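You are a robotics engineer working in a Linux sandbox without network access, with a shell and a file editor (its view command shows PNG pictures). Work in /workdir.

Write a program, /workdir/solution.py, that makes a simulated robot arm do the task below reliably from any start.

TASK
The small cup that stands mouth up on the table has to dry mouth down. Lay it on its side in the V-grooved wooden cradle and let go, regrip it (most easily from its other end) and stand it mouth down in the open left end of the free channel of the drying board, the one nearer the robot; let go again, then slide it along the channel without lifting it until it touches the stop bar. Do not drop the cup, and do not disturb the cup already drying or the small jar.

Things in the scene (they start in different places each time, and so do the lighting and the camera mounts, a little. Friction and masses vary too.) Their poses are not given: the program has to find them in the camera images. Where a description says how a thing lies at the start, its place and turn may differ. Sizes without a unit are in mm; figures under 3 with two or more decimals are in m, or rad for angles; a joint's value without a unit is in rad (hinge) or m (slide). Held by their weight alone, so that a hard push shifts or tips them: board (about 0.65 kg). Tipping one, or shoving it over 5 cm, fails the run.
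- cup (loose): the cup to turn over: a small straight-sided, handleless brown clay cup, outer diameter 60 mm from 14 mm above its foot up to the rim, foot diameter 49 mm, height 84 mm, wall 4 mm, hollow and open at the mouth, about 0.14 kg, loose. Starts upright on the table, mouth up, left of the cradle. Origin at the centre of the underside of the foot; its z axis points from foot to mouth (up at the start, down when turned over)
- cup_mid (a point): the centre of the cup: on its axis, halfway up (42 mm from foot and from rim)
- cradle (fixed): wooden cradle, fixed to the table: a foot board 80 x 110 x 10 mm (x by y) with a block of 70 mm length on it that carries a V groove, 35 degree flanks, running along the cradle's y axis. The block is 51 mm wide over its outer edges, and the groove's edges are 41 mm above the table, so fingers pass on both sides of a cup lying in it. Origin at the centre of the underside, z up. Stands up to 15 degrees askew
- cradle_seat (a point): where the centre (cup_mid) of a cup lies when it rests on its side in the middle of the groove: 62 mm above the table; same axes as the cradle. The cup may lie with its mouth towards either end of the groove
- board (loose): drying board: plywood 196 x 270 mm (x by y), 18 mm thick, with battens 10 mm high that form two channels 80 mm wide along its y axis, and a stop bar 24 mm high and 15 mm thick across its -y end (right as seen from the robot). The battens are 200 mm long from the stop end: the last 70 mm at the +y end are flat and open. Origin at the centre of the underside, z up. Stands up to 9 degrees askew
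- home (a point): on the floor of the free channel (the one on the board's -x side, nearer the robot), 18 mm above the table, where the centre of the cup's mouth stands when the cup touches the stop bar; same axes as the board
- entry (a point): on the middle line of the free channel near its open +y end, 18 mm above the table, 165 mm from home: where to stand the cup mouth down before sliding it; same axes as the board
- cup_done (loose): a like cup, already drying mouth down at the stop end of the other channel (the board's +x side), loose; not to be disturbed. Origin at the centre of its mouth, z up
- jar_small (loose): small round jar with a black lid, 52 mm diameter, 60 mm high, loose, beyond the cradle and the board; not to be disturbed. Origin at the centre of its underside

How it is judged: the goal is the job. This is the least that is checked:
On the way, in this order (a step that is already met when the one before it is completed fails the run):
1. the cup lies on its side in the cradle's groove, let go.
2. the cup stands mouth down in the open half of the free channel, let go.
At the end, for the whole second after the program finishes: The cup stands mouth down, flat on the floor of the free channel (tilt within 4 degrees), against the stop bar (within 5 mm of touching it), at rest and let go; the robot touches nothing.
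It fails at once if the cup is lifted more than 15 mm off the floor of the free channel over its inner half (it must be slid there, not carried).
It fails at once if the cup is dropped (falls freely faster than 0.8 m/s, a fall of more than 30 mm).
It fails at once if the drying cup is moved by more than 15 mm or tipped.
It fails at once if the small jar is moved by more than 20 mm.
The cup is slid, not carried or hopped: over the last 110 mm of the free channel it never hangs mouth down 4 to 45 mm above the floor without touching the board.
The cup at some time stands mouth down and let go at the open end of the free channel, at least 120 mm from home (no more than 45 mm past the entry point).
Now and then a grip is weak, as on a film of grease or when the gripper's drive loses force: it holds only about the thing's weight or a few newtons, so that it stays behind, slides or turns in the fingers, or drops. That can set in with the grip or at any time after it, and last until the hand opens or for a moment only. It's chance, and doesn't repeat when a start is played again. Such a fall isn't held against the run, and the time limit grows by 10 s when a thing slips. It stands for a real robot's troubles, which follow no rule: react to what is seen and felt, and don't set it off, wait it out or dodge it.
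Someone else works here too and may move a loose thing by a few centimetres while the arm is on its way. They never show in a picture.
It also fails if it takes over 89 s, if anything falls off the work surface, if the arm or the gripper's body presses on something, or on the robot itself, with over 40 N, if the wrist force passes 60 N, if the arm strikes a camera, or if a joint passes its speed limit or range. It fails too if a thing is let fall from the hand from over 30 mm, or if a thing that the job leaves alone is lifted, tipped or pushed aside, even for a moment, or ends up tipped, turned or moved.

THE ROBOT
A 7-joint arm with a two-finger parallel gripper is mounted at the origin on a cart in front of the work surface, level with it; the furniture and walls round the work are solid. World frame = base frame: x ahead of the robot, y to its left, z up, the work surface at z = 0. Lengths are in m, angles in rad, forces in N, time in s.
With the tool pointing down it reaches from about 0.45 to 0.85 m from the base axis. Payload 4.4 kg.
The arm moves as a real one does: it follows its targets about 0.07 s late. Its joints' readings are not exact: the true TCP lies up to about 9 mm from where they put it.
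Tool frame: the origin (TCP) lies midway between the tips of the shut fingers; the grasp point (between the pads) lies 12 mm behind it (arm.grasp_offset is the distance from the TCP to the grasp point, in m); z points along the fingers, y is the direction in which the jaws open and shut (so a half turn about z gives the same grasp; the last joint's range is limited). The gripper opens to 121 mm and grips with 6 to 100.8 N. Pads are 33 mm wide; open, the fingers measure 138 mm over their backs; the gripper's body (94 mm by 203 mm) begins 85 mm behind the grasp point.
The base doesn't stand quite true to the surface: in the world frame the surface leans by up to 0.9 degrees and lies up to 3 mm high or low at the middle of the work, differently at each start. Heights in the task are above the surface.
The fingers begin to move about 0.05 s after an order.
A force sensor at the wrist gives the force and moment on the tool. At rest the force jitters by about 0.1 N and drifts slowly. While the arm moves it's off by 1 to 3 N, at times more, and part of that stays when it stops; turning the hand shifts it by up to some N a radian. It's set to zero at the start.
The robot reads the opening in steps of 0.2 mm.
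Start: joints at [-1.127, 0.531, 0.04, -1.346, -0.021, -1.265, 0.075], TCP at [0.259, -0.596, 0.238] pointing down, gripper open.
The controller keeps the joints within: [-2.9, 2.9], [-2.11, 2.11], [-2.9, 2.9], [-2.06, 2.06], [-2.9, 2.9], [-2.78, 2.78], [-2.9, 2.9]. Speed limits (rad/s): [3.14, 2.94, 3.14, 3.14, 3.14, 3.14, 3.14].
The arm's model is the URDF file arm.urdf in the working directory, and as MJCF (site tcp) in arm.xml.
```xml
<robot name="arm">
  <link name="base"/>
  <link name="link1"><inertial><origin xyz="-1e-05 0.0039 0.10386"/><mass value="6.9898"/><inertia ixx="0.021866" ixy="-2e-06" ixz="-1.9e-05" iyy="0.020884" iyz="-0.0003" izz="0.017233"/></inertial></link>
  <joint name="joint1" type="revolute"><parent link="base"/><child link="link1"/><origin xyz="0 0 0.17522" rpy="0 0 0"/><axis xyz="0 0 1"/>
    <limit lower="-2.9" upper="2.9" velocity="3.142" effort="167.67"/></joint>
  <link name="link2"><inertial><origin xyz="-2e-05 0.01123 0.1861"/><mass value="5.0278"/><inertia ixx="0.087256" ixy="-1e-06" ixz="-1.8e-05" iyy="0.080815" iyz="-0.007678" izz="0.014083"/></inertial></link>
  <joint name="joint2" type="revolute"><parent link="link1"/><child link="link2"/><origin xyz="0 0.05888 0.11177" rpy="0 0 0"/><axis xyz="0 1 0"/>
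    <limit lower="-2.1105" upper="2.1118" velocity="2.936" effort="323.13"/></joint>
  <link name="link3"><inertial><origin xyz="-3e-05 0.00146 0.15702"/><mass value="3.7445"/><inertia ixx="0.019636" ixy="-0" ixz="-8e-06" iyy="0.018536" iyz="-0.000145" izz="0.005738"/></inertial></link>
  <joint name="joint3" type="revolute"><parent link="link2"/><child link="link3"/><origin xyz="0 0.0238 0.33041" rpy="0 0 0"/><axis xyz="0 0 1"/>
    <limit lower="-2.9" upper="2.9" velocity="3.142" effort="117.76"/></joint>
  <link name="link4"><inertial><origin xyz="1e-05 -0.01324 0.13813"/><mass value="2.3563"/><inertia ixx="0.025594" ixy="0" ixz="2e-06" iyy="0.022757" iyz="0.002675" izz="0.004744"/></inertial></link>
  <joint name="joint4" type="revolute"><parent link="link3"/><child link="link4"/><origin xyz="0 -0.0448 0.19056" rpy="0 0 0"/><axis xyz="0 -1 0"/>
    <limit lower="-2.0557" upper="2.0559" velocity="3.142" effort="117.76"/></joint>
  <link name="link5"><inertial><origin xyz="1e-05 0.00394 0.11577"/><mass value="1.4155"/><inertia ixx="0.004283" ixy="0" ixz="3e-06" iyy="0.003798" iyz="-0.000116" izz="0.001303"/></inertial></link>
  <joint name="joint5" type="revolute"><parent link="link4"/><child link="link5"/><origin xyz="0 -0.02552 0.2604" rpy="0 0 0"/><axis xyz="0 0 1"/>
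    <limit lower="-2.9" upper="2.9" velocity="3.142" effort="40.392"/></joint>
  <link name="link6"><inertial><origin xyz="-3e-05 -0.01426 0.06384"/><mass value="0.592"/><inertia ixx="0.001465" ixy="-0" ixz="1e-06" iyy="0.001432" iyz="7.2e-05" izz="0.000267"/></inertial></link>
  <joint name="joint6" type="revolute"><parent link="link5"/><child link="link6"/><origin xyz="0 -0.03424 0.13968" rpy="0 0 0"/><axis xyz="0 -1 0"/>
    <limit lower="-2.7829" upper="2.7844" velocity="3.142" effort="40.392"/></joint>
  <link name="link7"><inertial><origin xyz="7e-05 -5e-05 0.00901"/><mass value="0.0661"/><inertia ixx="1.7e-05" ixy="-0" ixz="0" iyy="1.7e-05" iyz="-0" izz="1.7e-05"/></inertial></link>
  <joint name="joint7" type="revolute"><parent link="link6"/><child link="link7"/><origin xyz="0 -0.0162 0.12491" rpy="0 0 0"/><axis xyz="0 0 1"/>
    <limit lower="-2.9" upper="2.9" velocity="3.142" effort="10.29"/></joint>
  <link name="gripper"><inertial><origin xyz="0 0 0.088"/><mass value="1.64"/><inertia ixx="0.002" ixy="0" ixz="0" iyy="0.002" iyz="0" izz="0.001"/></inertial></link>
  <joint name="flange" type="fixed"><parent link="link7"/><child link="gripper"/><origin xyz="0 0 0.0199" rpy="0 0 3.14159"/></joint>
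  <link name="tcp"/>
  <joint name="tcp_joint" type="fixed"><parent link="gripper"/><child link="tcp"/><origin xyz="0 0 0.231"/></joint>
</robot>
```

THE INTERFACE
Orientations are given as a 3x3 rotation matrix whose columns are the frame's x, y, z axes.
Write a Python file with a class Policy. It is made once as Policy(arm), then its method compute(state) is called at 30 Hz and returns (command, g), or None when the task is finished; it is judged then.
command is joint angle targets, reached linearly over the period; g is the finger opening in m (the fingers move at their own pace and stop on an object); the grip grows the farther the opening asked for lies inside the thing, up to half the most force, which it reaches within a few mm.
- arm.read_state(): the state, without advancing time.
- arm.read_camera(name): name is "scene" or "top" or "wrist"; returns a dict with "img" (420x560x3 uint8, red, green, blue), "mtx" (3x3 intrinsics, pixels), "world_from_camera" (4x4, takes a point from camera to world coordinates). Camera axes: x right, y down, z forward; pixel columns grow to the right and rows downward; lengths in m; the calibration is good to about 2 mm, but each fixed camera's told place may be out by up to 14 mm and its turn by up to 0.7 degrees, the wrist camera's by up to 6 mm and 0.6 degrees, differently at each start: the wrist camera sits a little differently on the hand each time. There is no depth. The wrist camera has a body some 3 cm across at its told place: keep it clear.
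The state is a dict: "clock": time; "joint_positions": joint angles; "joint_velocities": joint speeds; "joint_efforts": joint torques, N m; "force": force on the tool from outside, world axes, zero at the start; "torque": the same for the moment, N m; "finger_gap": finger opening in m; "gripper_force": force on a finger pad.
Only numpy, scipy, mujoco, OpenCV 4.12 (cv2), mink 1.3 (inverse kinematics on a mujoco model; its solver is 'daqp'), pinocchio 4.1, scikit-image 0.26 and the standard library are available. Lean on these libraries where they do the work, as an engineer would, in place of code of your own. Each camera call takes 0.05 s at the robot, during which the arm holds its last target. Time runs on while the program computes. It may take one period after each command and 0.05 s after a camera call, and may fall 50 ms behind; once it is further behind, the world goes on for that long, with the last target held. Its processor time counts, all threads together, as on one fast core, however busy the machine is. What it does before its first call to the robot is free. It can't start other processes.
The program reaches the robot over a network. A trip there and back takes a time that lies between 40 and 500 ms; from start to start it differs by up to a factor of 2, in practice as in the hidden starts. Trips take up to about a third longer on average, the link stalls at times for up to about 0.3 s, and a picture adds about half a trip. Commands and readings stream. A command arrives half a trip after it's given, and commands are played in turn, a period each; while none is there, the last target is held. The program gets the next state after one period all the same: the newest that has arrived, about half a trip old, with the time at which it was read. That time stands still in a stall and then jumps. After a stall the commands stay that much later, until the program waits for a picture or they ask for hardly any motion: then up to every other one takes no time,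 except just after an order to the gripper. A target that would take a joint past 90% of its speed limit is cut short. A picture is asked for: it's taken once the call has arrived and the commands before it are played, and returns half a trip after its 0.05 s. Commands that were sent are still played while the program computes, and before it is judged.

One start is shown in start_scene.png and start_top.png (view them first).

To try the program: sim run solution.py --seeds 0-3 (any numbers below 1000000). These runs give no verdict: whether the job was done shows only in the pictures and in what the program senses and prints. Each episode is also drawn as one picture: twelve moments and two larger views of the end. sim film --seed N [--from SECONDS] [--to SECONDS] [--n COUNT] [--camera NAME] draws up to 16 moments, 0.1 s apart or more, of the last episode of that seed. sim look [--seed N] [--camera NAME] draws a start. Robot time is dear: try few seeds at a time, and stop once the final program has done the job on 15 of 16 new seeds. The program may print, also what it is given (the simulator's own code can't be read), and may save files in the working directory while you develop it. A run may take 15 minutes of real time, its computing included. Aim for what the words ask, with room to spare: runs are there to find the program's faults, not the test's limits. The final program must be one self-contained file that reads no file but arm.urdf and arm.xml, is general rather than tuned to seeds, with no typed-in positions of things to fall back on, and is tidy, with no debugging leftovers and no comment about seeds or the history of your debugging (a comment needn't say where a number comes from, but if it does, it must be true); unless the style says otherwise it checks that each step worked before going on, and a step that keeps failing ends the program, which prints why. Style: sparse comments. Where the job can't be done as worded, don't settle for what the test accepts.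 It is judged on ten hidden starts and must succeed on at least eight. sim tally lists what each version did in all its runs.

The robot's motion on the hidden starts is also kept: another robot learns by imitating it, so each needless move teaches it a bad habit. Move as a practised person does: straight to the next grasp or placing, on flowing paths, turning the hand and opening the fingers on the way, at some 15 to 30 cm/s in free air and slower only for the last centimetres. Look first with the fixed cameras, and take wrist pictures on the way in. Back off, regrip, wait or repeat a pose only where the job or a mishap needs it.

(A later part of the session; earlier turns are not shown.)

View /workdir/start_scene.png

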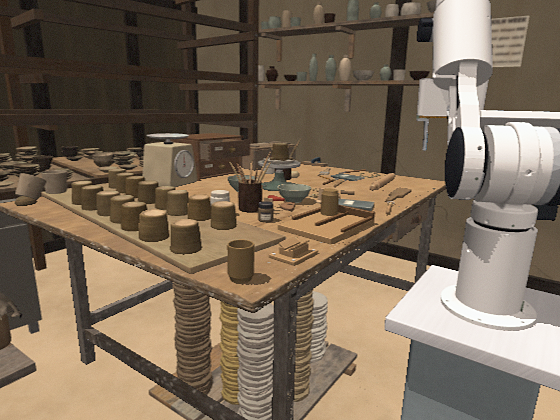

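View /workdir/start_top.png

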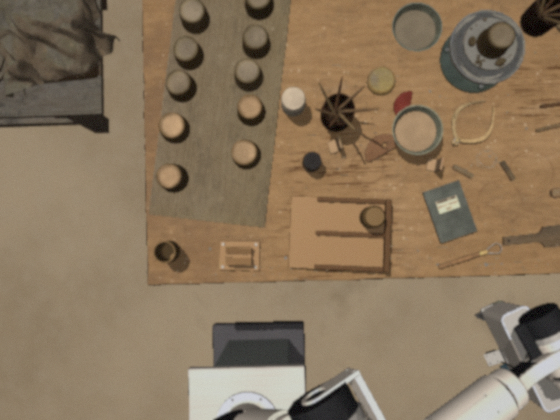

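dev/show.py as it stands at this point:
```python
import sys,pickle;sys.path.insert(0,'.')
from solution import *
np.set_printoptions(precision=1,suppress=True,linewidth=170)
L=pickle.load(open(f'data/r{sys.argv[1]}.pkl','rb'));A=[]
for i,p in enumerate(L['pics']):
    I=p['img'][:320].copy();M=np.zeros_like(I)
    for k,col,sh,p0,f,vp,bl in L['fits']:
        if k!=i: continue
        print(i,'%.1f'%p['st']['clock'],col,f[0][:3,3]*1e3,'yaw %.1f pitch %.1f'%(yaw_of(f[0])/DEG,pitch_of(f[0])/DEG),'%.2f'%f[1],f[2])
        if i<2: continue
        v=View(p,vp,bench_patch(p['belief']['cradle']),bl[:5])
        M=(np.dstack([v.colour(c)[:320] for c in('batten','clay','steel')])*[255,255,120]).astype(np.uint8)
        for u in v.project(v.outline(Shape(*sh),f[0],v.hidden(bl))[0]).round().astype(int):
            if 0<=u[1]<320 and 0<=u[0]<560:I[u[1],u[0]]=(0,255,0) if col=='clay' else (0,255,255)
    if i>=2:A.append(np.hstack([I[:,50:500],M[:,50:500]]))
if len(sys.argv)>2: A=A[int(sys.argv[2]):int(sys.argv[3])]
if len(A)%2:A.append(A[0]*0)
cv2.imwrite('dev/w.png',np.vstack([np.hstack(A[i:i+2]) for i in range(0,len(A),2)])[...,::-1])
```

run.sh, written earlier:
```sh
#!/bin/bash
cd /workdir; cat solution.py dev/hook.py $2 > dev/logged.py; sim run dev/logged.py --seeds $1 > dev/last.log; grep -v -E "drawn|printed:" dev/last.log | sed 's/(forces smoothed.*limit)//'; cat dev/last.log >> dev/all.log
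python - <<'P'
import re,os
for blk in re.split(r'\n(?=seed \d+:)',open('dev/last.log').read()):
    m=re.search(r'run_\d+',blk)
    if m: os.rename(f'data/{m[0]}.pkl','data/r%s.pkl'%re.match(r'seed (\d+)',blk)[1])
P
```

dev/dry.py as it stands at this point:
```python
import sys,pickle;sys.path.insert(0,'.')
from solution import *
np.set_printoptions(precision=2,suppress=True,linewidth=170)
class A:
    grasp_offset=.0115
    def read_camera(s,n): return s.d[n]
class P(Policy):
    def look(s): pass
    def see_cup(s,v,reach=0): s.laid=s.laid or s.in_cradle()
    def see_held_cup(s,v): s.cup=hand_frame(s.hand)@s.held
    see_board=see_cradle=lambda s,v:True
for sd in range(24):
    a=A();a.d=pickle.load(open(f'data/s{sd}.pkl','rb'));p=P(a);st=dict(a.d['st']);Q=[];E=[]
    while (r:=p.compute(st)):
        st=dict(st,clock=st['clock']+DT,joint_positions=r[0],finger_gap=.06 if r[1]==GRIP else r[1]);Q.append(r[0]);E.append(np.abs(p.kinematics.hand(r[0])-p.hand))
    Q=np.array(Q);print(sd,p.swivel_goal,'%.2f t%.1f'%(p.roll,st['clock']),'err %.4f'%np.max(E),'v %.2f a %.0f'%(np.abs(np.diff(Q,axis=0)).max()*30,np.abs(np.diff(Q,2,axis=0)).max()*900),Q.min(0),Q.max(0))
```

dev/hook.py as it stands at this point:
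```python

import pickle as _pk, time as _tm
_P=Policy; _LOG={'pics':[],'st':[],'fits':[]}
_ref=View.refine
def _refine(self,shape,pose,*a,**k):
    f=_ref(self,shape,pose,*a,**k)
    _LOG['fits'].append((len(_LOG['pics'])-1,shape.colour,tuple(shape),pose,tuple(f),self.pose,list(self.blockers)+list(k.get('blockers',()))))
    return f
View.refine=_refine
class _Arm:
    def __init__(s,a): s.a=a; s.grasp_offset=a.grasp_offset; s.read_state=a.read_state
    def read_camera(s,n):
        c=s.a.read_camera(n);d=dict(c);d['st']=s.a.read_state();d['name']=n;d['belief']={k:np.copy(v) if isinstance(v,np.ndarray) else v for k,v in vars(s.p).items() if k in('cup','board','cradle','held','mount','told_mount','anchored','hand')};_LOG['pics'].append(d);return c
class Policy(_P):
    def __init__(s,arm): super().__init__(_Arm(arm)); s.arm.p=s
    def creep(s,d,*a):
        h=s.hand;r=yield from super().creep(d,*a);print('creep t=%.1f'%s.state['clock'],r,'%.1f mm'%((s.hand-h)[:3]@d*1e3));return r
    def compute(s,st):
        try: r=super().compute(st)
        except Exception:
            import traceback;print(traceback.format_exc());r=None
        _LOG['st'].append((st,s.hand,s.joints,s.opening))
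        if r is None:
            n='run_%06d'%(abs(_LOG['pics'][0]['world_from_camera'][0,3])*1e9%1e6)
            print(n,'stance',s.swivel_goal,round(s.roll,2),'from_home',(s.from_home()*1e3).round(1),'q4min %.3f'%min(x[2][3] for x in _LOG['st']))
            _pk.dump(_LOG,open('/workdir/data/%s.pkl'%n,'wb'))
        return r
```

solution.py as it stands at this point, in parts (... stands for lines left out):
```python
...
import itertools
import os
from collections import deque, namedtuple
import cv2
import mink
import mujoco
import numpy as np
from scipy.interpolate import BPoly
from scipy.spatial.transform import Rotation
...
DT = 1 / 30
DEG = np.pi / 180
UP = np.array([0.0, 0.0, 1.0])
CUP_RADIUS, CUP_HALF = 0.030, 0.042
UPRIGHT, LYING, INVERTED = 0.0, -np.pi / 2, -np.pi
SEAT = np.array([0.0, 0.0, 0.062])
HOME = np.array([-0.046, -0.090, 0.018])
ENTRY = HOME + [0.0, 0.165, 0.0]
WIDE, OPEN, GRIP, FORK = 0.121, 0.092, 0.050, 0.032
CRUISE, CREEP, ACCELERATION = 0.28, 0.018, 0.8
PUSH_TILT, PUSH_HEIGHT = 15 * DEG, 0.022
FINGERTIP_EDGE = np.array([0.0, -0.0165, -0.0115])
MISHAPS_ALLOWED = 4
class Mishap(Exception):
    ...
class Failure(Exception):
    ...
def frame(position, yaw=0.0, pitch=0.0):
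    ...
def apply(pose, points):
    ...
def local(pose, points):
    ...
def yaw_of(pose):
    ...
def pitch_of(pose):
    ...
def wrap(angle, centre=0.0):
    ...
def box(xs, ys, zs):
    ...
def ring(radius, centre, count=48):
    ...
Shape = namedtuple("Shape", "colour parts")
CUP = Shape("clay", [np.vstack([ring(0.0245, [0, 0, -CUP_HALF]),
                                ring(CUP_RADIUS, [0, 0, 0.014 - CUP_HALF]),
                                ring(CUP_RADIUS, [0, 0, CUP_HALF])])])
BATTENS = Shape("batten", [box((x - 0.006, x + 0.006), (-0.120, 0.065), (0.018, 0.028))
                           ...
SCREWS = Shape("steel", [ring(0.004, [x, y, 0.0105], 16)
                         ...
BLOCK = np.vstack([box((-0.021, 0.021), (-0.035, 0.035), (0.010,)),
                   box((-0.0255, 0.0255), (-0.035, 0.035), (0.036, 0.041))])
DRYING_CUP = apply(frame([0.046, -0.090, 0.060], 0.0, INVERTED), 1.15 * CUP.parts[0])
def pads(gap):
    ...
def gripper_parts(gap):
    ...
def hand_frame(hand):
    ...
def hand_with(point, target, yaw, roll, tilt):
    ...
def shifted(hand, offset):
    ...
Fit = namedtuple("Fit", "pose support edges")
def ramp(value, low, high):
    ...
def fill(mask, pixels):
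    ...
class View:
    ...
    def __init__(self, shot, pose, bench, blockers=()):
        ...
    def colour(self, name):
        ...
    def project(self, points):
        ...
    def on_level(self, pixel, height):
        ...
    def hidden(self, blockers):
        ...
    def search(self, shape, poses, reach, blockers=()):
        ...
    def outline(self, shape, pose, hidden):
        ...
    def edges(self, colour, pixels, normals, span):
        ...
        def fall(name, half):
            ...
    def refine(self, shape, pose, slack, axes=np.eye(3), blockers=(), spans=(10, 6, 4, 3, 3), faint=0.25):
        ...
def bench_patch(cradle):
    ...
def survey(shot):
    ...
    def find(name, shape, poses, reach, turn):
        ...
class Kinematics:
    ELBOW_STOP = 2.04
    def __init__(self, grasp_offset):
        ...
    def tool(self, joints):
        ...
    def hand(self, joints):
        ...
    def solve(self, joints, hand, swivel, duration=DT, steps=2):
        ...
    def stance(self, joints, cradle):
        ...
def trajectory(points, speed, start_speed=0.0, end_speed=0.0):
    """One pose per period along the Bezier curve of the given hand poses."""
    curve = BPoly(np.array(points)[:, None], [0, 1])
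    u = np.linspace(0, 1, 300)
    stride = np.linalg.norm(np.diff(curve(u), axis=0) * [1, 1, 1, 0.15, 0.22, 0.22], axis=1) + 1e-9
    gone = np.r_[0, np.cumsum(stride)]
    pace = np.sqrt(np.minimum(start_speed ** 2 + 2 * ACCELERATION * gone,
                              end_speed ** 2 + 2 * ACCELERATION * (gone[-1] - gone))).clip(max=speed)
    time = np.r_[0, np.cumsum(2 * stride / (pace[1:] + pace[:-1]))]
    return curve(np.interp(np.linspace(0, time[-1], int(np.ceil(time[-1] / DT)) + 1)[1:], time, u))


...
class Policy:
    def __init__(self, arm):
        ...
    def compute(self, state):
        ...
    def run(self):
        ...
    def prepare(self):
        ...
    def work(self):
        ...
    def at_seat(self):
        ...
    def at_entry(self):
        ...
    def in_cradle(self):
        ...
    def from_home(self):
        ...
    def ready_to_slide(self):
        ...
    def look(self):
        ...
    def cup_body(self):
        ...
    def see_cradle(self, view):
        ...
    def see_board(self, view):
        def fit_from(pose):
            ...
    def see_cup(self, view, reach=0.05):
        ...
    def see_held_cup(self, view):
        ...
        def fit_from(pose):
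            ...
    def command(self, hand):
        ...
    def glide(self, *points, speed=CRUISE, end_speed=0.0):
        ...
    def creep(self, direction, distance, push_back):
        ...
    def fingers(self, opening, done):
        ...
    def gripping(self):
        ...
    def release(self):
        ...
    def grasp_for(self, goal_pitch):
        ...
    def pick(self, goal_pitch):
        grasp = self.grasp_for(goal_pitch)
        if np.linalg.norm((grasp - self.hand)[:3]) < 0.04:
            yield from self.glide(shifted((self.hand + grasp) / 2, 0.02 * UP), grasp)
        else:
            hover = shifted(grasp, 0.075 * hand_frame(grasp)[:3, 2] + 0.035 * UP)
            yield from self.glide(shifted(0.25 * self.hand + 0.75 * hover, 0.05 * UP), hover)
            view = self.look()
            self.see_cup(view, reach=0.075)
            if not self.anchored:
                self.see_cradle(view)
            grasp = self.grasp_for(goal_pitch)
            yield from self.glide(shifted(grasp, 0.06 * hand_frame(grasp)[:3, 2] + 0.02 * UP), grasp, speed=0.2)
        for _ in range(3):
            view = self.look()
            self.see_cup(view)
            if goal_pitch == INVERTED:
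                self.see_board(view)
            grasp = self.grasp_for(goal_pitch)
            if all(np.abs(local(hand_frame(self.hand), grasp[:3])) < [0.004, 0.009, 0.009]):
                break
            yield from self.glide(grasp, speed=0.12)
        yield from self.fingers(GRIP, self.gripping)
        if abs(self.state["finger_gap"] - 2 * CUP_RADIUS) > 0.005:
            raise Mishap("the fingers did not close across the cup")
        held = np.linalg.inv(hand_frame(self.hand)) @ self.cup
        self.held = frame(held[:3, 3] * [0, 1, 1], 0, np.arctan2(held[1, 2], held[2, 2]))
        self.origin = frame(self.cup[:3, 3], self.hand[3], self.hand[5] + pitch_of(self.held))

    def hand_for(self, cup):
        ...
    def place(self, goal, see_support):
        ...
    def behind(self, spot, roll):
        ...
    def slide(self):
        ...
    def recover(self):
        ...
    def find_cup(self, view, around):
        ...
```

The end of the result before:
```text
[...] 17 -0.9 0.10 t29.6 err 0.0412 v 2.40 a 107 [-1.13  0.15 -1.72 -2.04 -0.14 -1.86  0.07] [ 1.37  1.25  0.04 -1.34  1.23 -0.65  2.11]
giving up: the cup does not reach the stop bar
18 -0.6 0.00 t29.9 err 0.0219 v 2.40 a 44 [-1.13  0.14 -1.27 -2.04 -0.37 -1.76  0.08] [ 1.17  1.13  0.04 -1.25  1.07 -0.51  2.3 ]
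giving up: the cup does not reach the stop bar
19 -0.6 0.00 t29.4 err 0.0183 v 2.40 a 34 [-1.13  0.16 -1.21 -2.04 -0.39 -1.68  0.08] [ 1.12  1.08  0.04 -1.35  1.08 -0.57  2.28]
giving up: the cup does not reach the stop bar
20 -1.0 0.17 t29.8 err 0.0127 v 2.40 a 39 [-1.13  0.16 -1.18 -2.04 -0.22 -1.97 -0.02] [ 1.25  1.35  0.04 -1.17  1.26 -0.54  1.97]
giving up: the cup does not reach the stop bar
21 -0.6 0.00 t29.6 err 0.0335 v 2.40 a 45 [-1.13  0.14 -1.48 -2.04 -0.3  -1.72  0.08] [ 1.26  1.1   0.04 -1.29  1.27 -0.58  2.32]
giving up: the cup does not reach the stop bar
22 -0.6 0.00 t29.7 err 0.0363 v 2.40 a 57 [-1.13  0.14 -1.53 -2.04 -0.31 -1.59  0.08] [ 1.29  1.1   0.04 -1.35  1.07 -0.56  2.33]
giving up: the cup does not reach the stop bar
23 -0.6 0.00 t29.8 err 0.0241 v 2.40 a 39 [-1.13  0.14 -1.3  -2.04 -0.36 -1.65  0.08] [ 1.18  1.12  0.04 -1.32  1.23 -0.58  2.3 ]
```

```bash
cd /workdir; python - <<'E'
s=open('solution.py').read()
s=s.replace('''            yield from self.glide(shifted(0.25 * self.hand + 0.75 * hover, 0.05 * UP), hover)
''','''            # A long way is bowed outwards, as the elbow cannot fold enough to pass near the base.
            bow = np.linalg.norm((hover - self.hand)[:2]) * np.array([0.22, 0, 0.04])
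            yield from self.glide(shifted((self.hand + hover) / 2, bow), hover)
''')
open('solution.py','w').write(s)
s=open('dev/dry.py').read()
s=s.replace("    see_board=","    def creep(s,d,*a):\n        r=yield from super().creep(d,*a)\n        if d[2]>-.5: s.cup=frame(apply(s.board,HOME+CUP_HALF*UP),0,INVERTED)\n        return r\n    see_board=")
s=s.replace("Q.min(0),","'@%.1f'%(np.abs(np.diff(Q,2,axis=0)).max(1).argmax()/30),Q.min(0),")
open('dev/dry.py','w').write(s)
E
python dev/dry.py | grep -v done
```

```text
0 -0.6 0.00 t16.9 err 0.0005 v 2.22 a 9 @9.0 [-1.13  0.24 -0.69 -2.04 -0.47 -1.57  0.08] [ 1.19  1.07  0.04 -1.35  1.09 -0.57  2.31]
1 -0.8 0.00 t16.8 err 0.0003 v 2.10 a 9 @9.0 [-1.13  0.26 -0.87 -2.03 -0.41 -1.82  0.08] [ 1.24  1.19  0.04 -1.31  1.21 -0.6   2.14]
2 -0.6 0.00 t16.9 err 0.0005 v 2.06 a 11 @5.9 [-1.13  0.24 -0.69 -2.04 -0.47 -1.6   0.08] [ 1.17  1.09  0.04 -1.35  1.31 -0.59  2.3 ]
3 -0.6 0.00 t17.2 err 0.0004 v 2.10 a 9 @9.3 [-1.12  0.25 -0.68 -2.01 -0.45 -1.75  0.08] [ 1.16  1.13  0.04 -1.21  1.17 -0.6   2.29]
4 -0.6 0.00 t16.9 err 0.0004 v 2.19 a 8 @14.0 [-1.13  0.26 -0.69 -2.01 -0.46 -1.66  0.08] [ 1.14  1.1   0.04 -1.35  1.2  -0.57  2.3 ]
5 -0.8 0.00 t16.7 err 0.0004 v 2.15 a 8 @8.9 [-1.13  0.27 -0.88 -2.01 -0.4  -1.73  0.08] [ 1.21  1.19  0.04 -1.35  1.28 -0.61  2.12]
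6 -0.6 0.00 t16.7 err 0.0004 v 2.28 a 10 @8.8 [-1.13  0.27 -0.68 -2.02 -0.49 -1.79  0.08] [ 1.09  1.15  0.04 -1.18  1.12 -0.5   2.27]
7 -0.8 0.00 t17.2 err 0.0004 v 1.94 a 9 @9.3 [-1.12  0.26 -0.88 -1.99 -0.38 -1.82  0.08] [ 1.22  1.23  0.04 -1.26  1.14 -0.62  2.14]
8 -0.6 0.00 t16.8 err 0.0003 v 2.11 a 9 @13.8 [-1.13  0.26 -0.68 -2.02 -0.47 -1.6   0.08] [ 1.13  1.08  0.04 -1.35  1.16 -0.53  2.28]
9 -0.6 0.00 t17.0 err 0.0004 v 2.17 a 10 @9.2 [-1.13  0.25 -0.7  -2.02 -0.46 -1.64  0.08] [ 1.16  1.1   0.04 -1.35  1.02 -0.57  2.3 ]
10 -0.9 0.10 t16.5 err 0.0003 v 1.98 a 7 @8.8 [-1.13  0.28 -0.95 -2.03 -0.39 -1.86  0.07] [ 1.22  1.23  0.04 -1.31  1.16 -0.56  2.  ]
11 -0.6 0.00 t16.7 err 0.0004 v 2.22 a 15 @1.5 [-1.13  0.24 -0.69 -2.04 -0.47 -1.78  0.08] [ 1.16  1.15  0.04 -1.17  1.15 -0.58  2.31]
12 -0.6 0.00 t17.1 err 0.0004 v 2.19 a 8 @9.3 [-1.12  0.24 -0.69 -2.02 -0.45 -1.68  0.08] [ 1.17  1.12  0.04 -1.34  1.19 -0.59  2.3 ]
13 -0.8 0.00 t16.9 err 0.0004 v 2.06 a 9 @5.8 [-1.13  0.27 -0.89 -2.   -0.39 -1.84  0.08] [ 1.21  1.21  0.04 -1.24  1.36 -0.64  2.12]
14 -0.8 0.00 t17.1 err 0.0004 v 2.05 a 9 @9.3 [-1.13  0.23 -0.87 -2.04 -0.4  -1.73  0.08] [ 1.31  1.2   0.04 -1.35  1.16 -0.64  2.18]
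15 -0.8 0.00 t17.0 err 0.0005 v 2.36 a 14 @1.5 [-1.13  0.23 -0.88 -2.04 -0.38 -1.85  0.08] [ 1.33  1.21  0.04 -1.25  1.14 -0.55  2.19]
16 -1.0 0.17 t17.2 err 0.0002 v 1.77 a 6 @10.1 [-1.13  0.25 -1.03 -2.03 -0.34 -1.96  0.  ] [ 1.34  1.33  0.04 -1.24  1.16 -0.58  2.01]
17 -0.9 0.10 t17.0 err 0.0004 v 2.08 a 13 @1.5 [-1.13  0.23 -0.96 -2.04 -0.34 -1.86  0.07] [ 1.37  1.25  0.04 -1.34  1.23 -0.68  2.11]
18 -0.6 0.00 t17.3 err 0.0004 v 2.22 a 9 @9.4 [-1.12  0.24 -0.69 -2.01 -0.44 -1.76  0.08] [ 1.17  1.13  0.04 -1.25  1.07 -0.51  2.3 ]
19 -0.6 0.00 t16.7 err 0.0004 v 2.13 a 10 @8.9 [-1.13  0.26 -0.69 -2.02 -0.48 -1.68  0.08] [ 1.12  1.08  0.04 -1.35  1.08 -0.57  2.28]
20 -1.0 0.17 t17.2 err 0.0002 v 1.70 a 6 @10.0 [-1.12  0.28 -1.03 -1.99 -0.3  -1.97 -0.02] [ 1.24  1.35  0.04 -1.17  1.26 -0.54  1.97]
21 -0.6 0.00 t17.0 err 0.0004 v 2.11 a 9 @8.1 [-1.13  0.23 -0.69 -2.04 -0.47 -1.72  0.08] [ 1.22  1.1   0.04 -1.29  1.27 -0.58  2.32]
22 -0.6 0.00 t17.1 err 0.0005 v 2.26 a 10 @9.2 [-1.13  0.22 -0.69 -2.04 -0.46 -1.59  0.08] [ 1.24  1.1   0.04 -1.35  1.07 -0.56  2.33]
23 -0.6 0.00 t17.2 err 0.0004 v 2.10 a 8 @14.2 [-1.13  0.24 -0.69 -2.02 -0.45 -1.65  0.08] [ 1.18  1.12  0.04 -1.32  1.23 -0.58  2.3 ]
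```

```bash
cd /workdir; sed -i 's/0.15, 0.22, 0.22\]/0.17, 0.25, 0.25]/; s/\[0.22, 0, 0.04\]/[0.26, 0, 0.04]/' solution.py; dev/run.sh 3; python dev/show.py 3; ls pics | tail -2
```

View /workdir/dev/w.png

```text
seed 3: ran (24.74 s, 0.36 s of it while the program computed)
  peaks : {'wrist_N': 18.38, 'joint_speed': 0.6}; upsets: ['cup was moved 25 mm at 3.0 s']
    creep t=9.1 True 5.0 mm
    creep t=14.9 True 8.0 mm
    creep t=19.9 False 9.0 mm
    20.4 s: the cup is not where it was expected
    done: the cup stands mouth down at the stop bar
    run_517885 stance -0.6 0 from_home [-0.5 -0.4 -4.3] q4min -1.972
1 run
0 0.1 batten [ 567.  -280.3    0. ] yaw 0.3 pitch 0.0 0.96 108
0 0.1 steel [461.9 -15.4  -0. ] yaw -9.5 pitch 0.0 1.00 40
0 0.1 clay [478.6 199.4  42. ] yaw 0.0 pitch 0.0 0.60 24
1 0.3 pad [ 0.6  0.7 -2. ] yaw -0.1 pitch -0.0 0.82 79
2 4.2 clay [466.7 244.1  34.9] yaw 0.0 pitch 0.0 0.60 46
2 4.2 clay [476.2 197.9  42.4] yaw 0.0 pitch 0.0 0.09 10
2 4.2 steel [466.2   6.8  -3.1] yaw -9.9 pitch 0.0 0.78 18
3 5.2 clay [466.6 240.4  37.9] yaw 0.0 pitch 0.0 0.90 126
4 8.1 clay [464.7   4.2  88.9] yaw -10.2 pitch -90.8 0.60 60
4 8.1 clay [464.7   4.2  88.9] yaw -10.2 pitch -90.8 0.60 60
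4 8.1 clay [464.8   4.4  88.9] yaw -10.2 pitch -91.2 0.63 63
4 8.1 clay [462.8  -7.1  86.2] yaw -10.2 pitch -104.5 0.17 17
4 8.1 clay [463.1  -5.4  85.8] yaw -10.2 pitch -104.4 0.17 17
4 8.1 clay [462.7  -6.9  80.9] yaw -10.2 pitch -118.9 0.17 16
4 8.1 clay [462.8  -6.9  80.9] yaw -10.2 pitch -118.7 0.18 17
4 8.1 clay [462.3 -21.4  81.8] yaw -10.2 pitch -134.3 0.11 9
4 8.1 clay [460.5 -19.7  79. ] yaw -10.2 pitch -132.9 0.13 12
4 8.1 clay [463.6 -20.9  80.9] yaw -10.2 pitch -149.4 0.09 7
4 8.1 clay [463.6 -20.   80.5] yaw -10.2 pitch -149.4 0.11 9
4 8.1 steel [468.4  -1.6   0.3] yaw -9.1 pitch 0.0 1.00 34
5 11.3 clay [464.7  -1.4  55.5] yaw -9.9 pitch -90.0 0.82 67
5 11.3 batten [ 567.9 -290.3   -6.6] yaw 0.4 pitch -0.1 0.55 61
5 11.3 batten [ 567.8 -287.2   -6.9] yaw 0.6 pitch -0.1 0.52 58
6 14.0 clay [ 520.  -218.    81.6] yaw 0.2 pitch -180.6 0.64 35
6 14.0 clay [ 520.2 -220.    82.3] yaw 0.2 pitch -167.8 0.38 21
6 14.0 clay [ 519.9 -216.6   80.4] yaw 0.2 pitch -171.5 0.51 28
6 14.0 clay [ 518.8 -241.2   88.6] yaw 0.2 pitch -209.8 0.35 21
6 14.0 clay [ 519.2 -242.1   90.2] yaw 0.2 pitch -208.3 0.40 24
6 14.0 clay [ 521.3 -233.9   84.9] yaw 0.2 pitch -149.7 0.19 11
6 14.0 clay [ 522.  -233.1   84.6] yaw 0.2 pitch -150.2 0.24 14
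6 14.0 clay [ 518.2 -227.7   83.8] yaw 0.2 pitch 75.1 0.41 30
6 14.0 clay [ 518.1 -226.7   83.1] yaw 0.2 pitch 75.0 0.40 29
6 14.0 clay [ 519.6 -233.6   90.1] yaw 0.2 pitch -194.6 0.50 30
6 14.0 clay [ 519.6 -232.4   89.6] yaw 0.2 pitch -193.3 0.55 33
6 14.0 batten [ 569.9 -290.     2.3] yaw 0.5 pitch -0.2 0.57 87
7 17.1 clay [ 521.7 -216.9   55.4] yaw 0.5 pitch -180.0 0.98 162
7 17.1 batten [ 570.2 -284.9    0.2] yaw 0.5 pitch -0.0 0.57 64
7 17.1 batten [ 570.  -262.3   -0.1] yaw 0.2 pitch -0.0 0.31 39
8 20.4 clay [ 551.2 -272.7   55.3] yaw 0.5 pitch -180.0 0.12 3
8 20.4 clay [ 521.7 -216.9   55.4] yaw 0.5 pitch -180.0 0.00 0
9 21.8 clay [ 527.3 -373.9   42.3] yaw 0.0 pitch 0.0 0.78 71
9 21.8 clay [ 527.4 -375.8   50.5] yaw 0.0 pitch -180.0 0.89 78
9 21.8 clay [ 530.3 -390.9   30.3] yaw 7.5 pitch -92.5 0.53 35
9 21.8 clay [ 532.6 -399.6   13. ] yaw -171.3 pitch -86.8 0.47 33
9 21.8 clay [ 528.7 -393.    23.5] yaw 2.0 pitch -93.0 0.62 41
9 21.8 clay [ 532.3 -399.1   14.8] yaw -172.3 pitch -86.7 0.41 29
9 21.8 clay [ 534.  -392.7   22.4] yaw 15.5 pitch -92.0 0.59 40
9 21.8 clay [ 532.1 -400.3    8.9] yaw -167.1 pitch -89.4 0.39 28
10 22.0 clay [ 528.  -382.2   53.5] yaw 0.0 pitch 0.0 0.27 19
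10 22.0 clay [ 527.1 -375.1   52.1] yaw 0.0 pitch -180.0 0.81 71
10 22.0 clay [ 529.  -390.1   30.5] yaw 4.1 pitch -91.4 0.58 38
10 22.0 clay [ 531.1 -396.4   20.1] yaw -171.1 pitch -87.7 0.52 36
10 22.0 clay [ 528.7 -390.4   29.7] yaw 3.2 pitch -91.4 0.58 38
10 22.0 clay [ 531.3 -397.    18.7] yaw -171.8 pitch -87.8 0.53 37
10 22.0 clay [ 531.7 -389.7   30.3] yaw 13.2 pitch -92.4 0.58 38
10 22.0 clay [ 531.  -396.8   18.8] yaw -167.6 pitch -88.1 0.41 29
11 23.4 clay [ 524.3 -375.5   56.3] yaw 0.0 pitch -180.0 0.99 168
11 23.4 batten [ 570.3 -284.8    0.8] yaw 0.4 pitch -0.1 0.56 41
film_26_3.png
film_27_3.png
```

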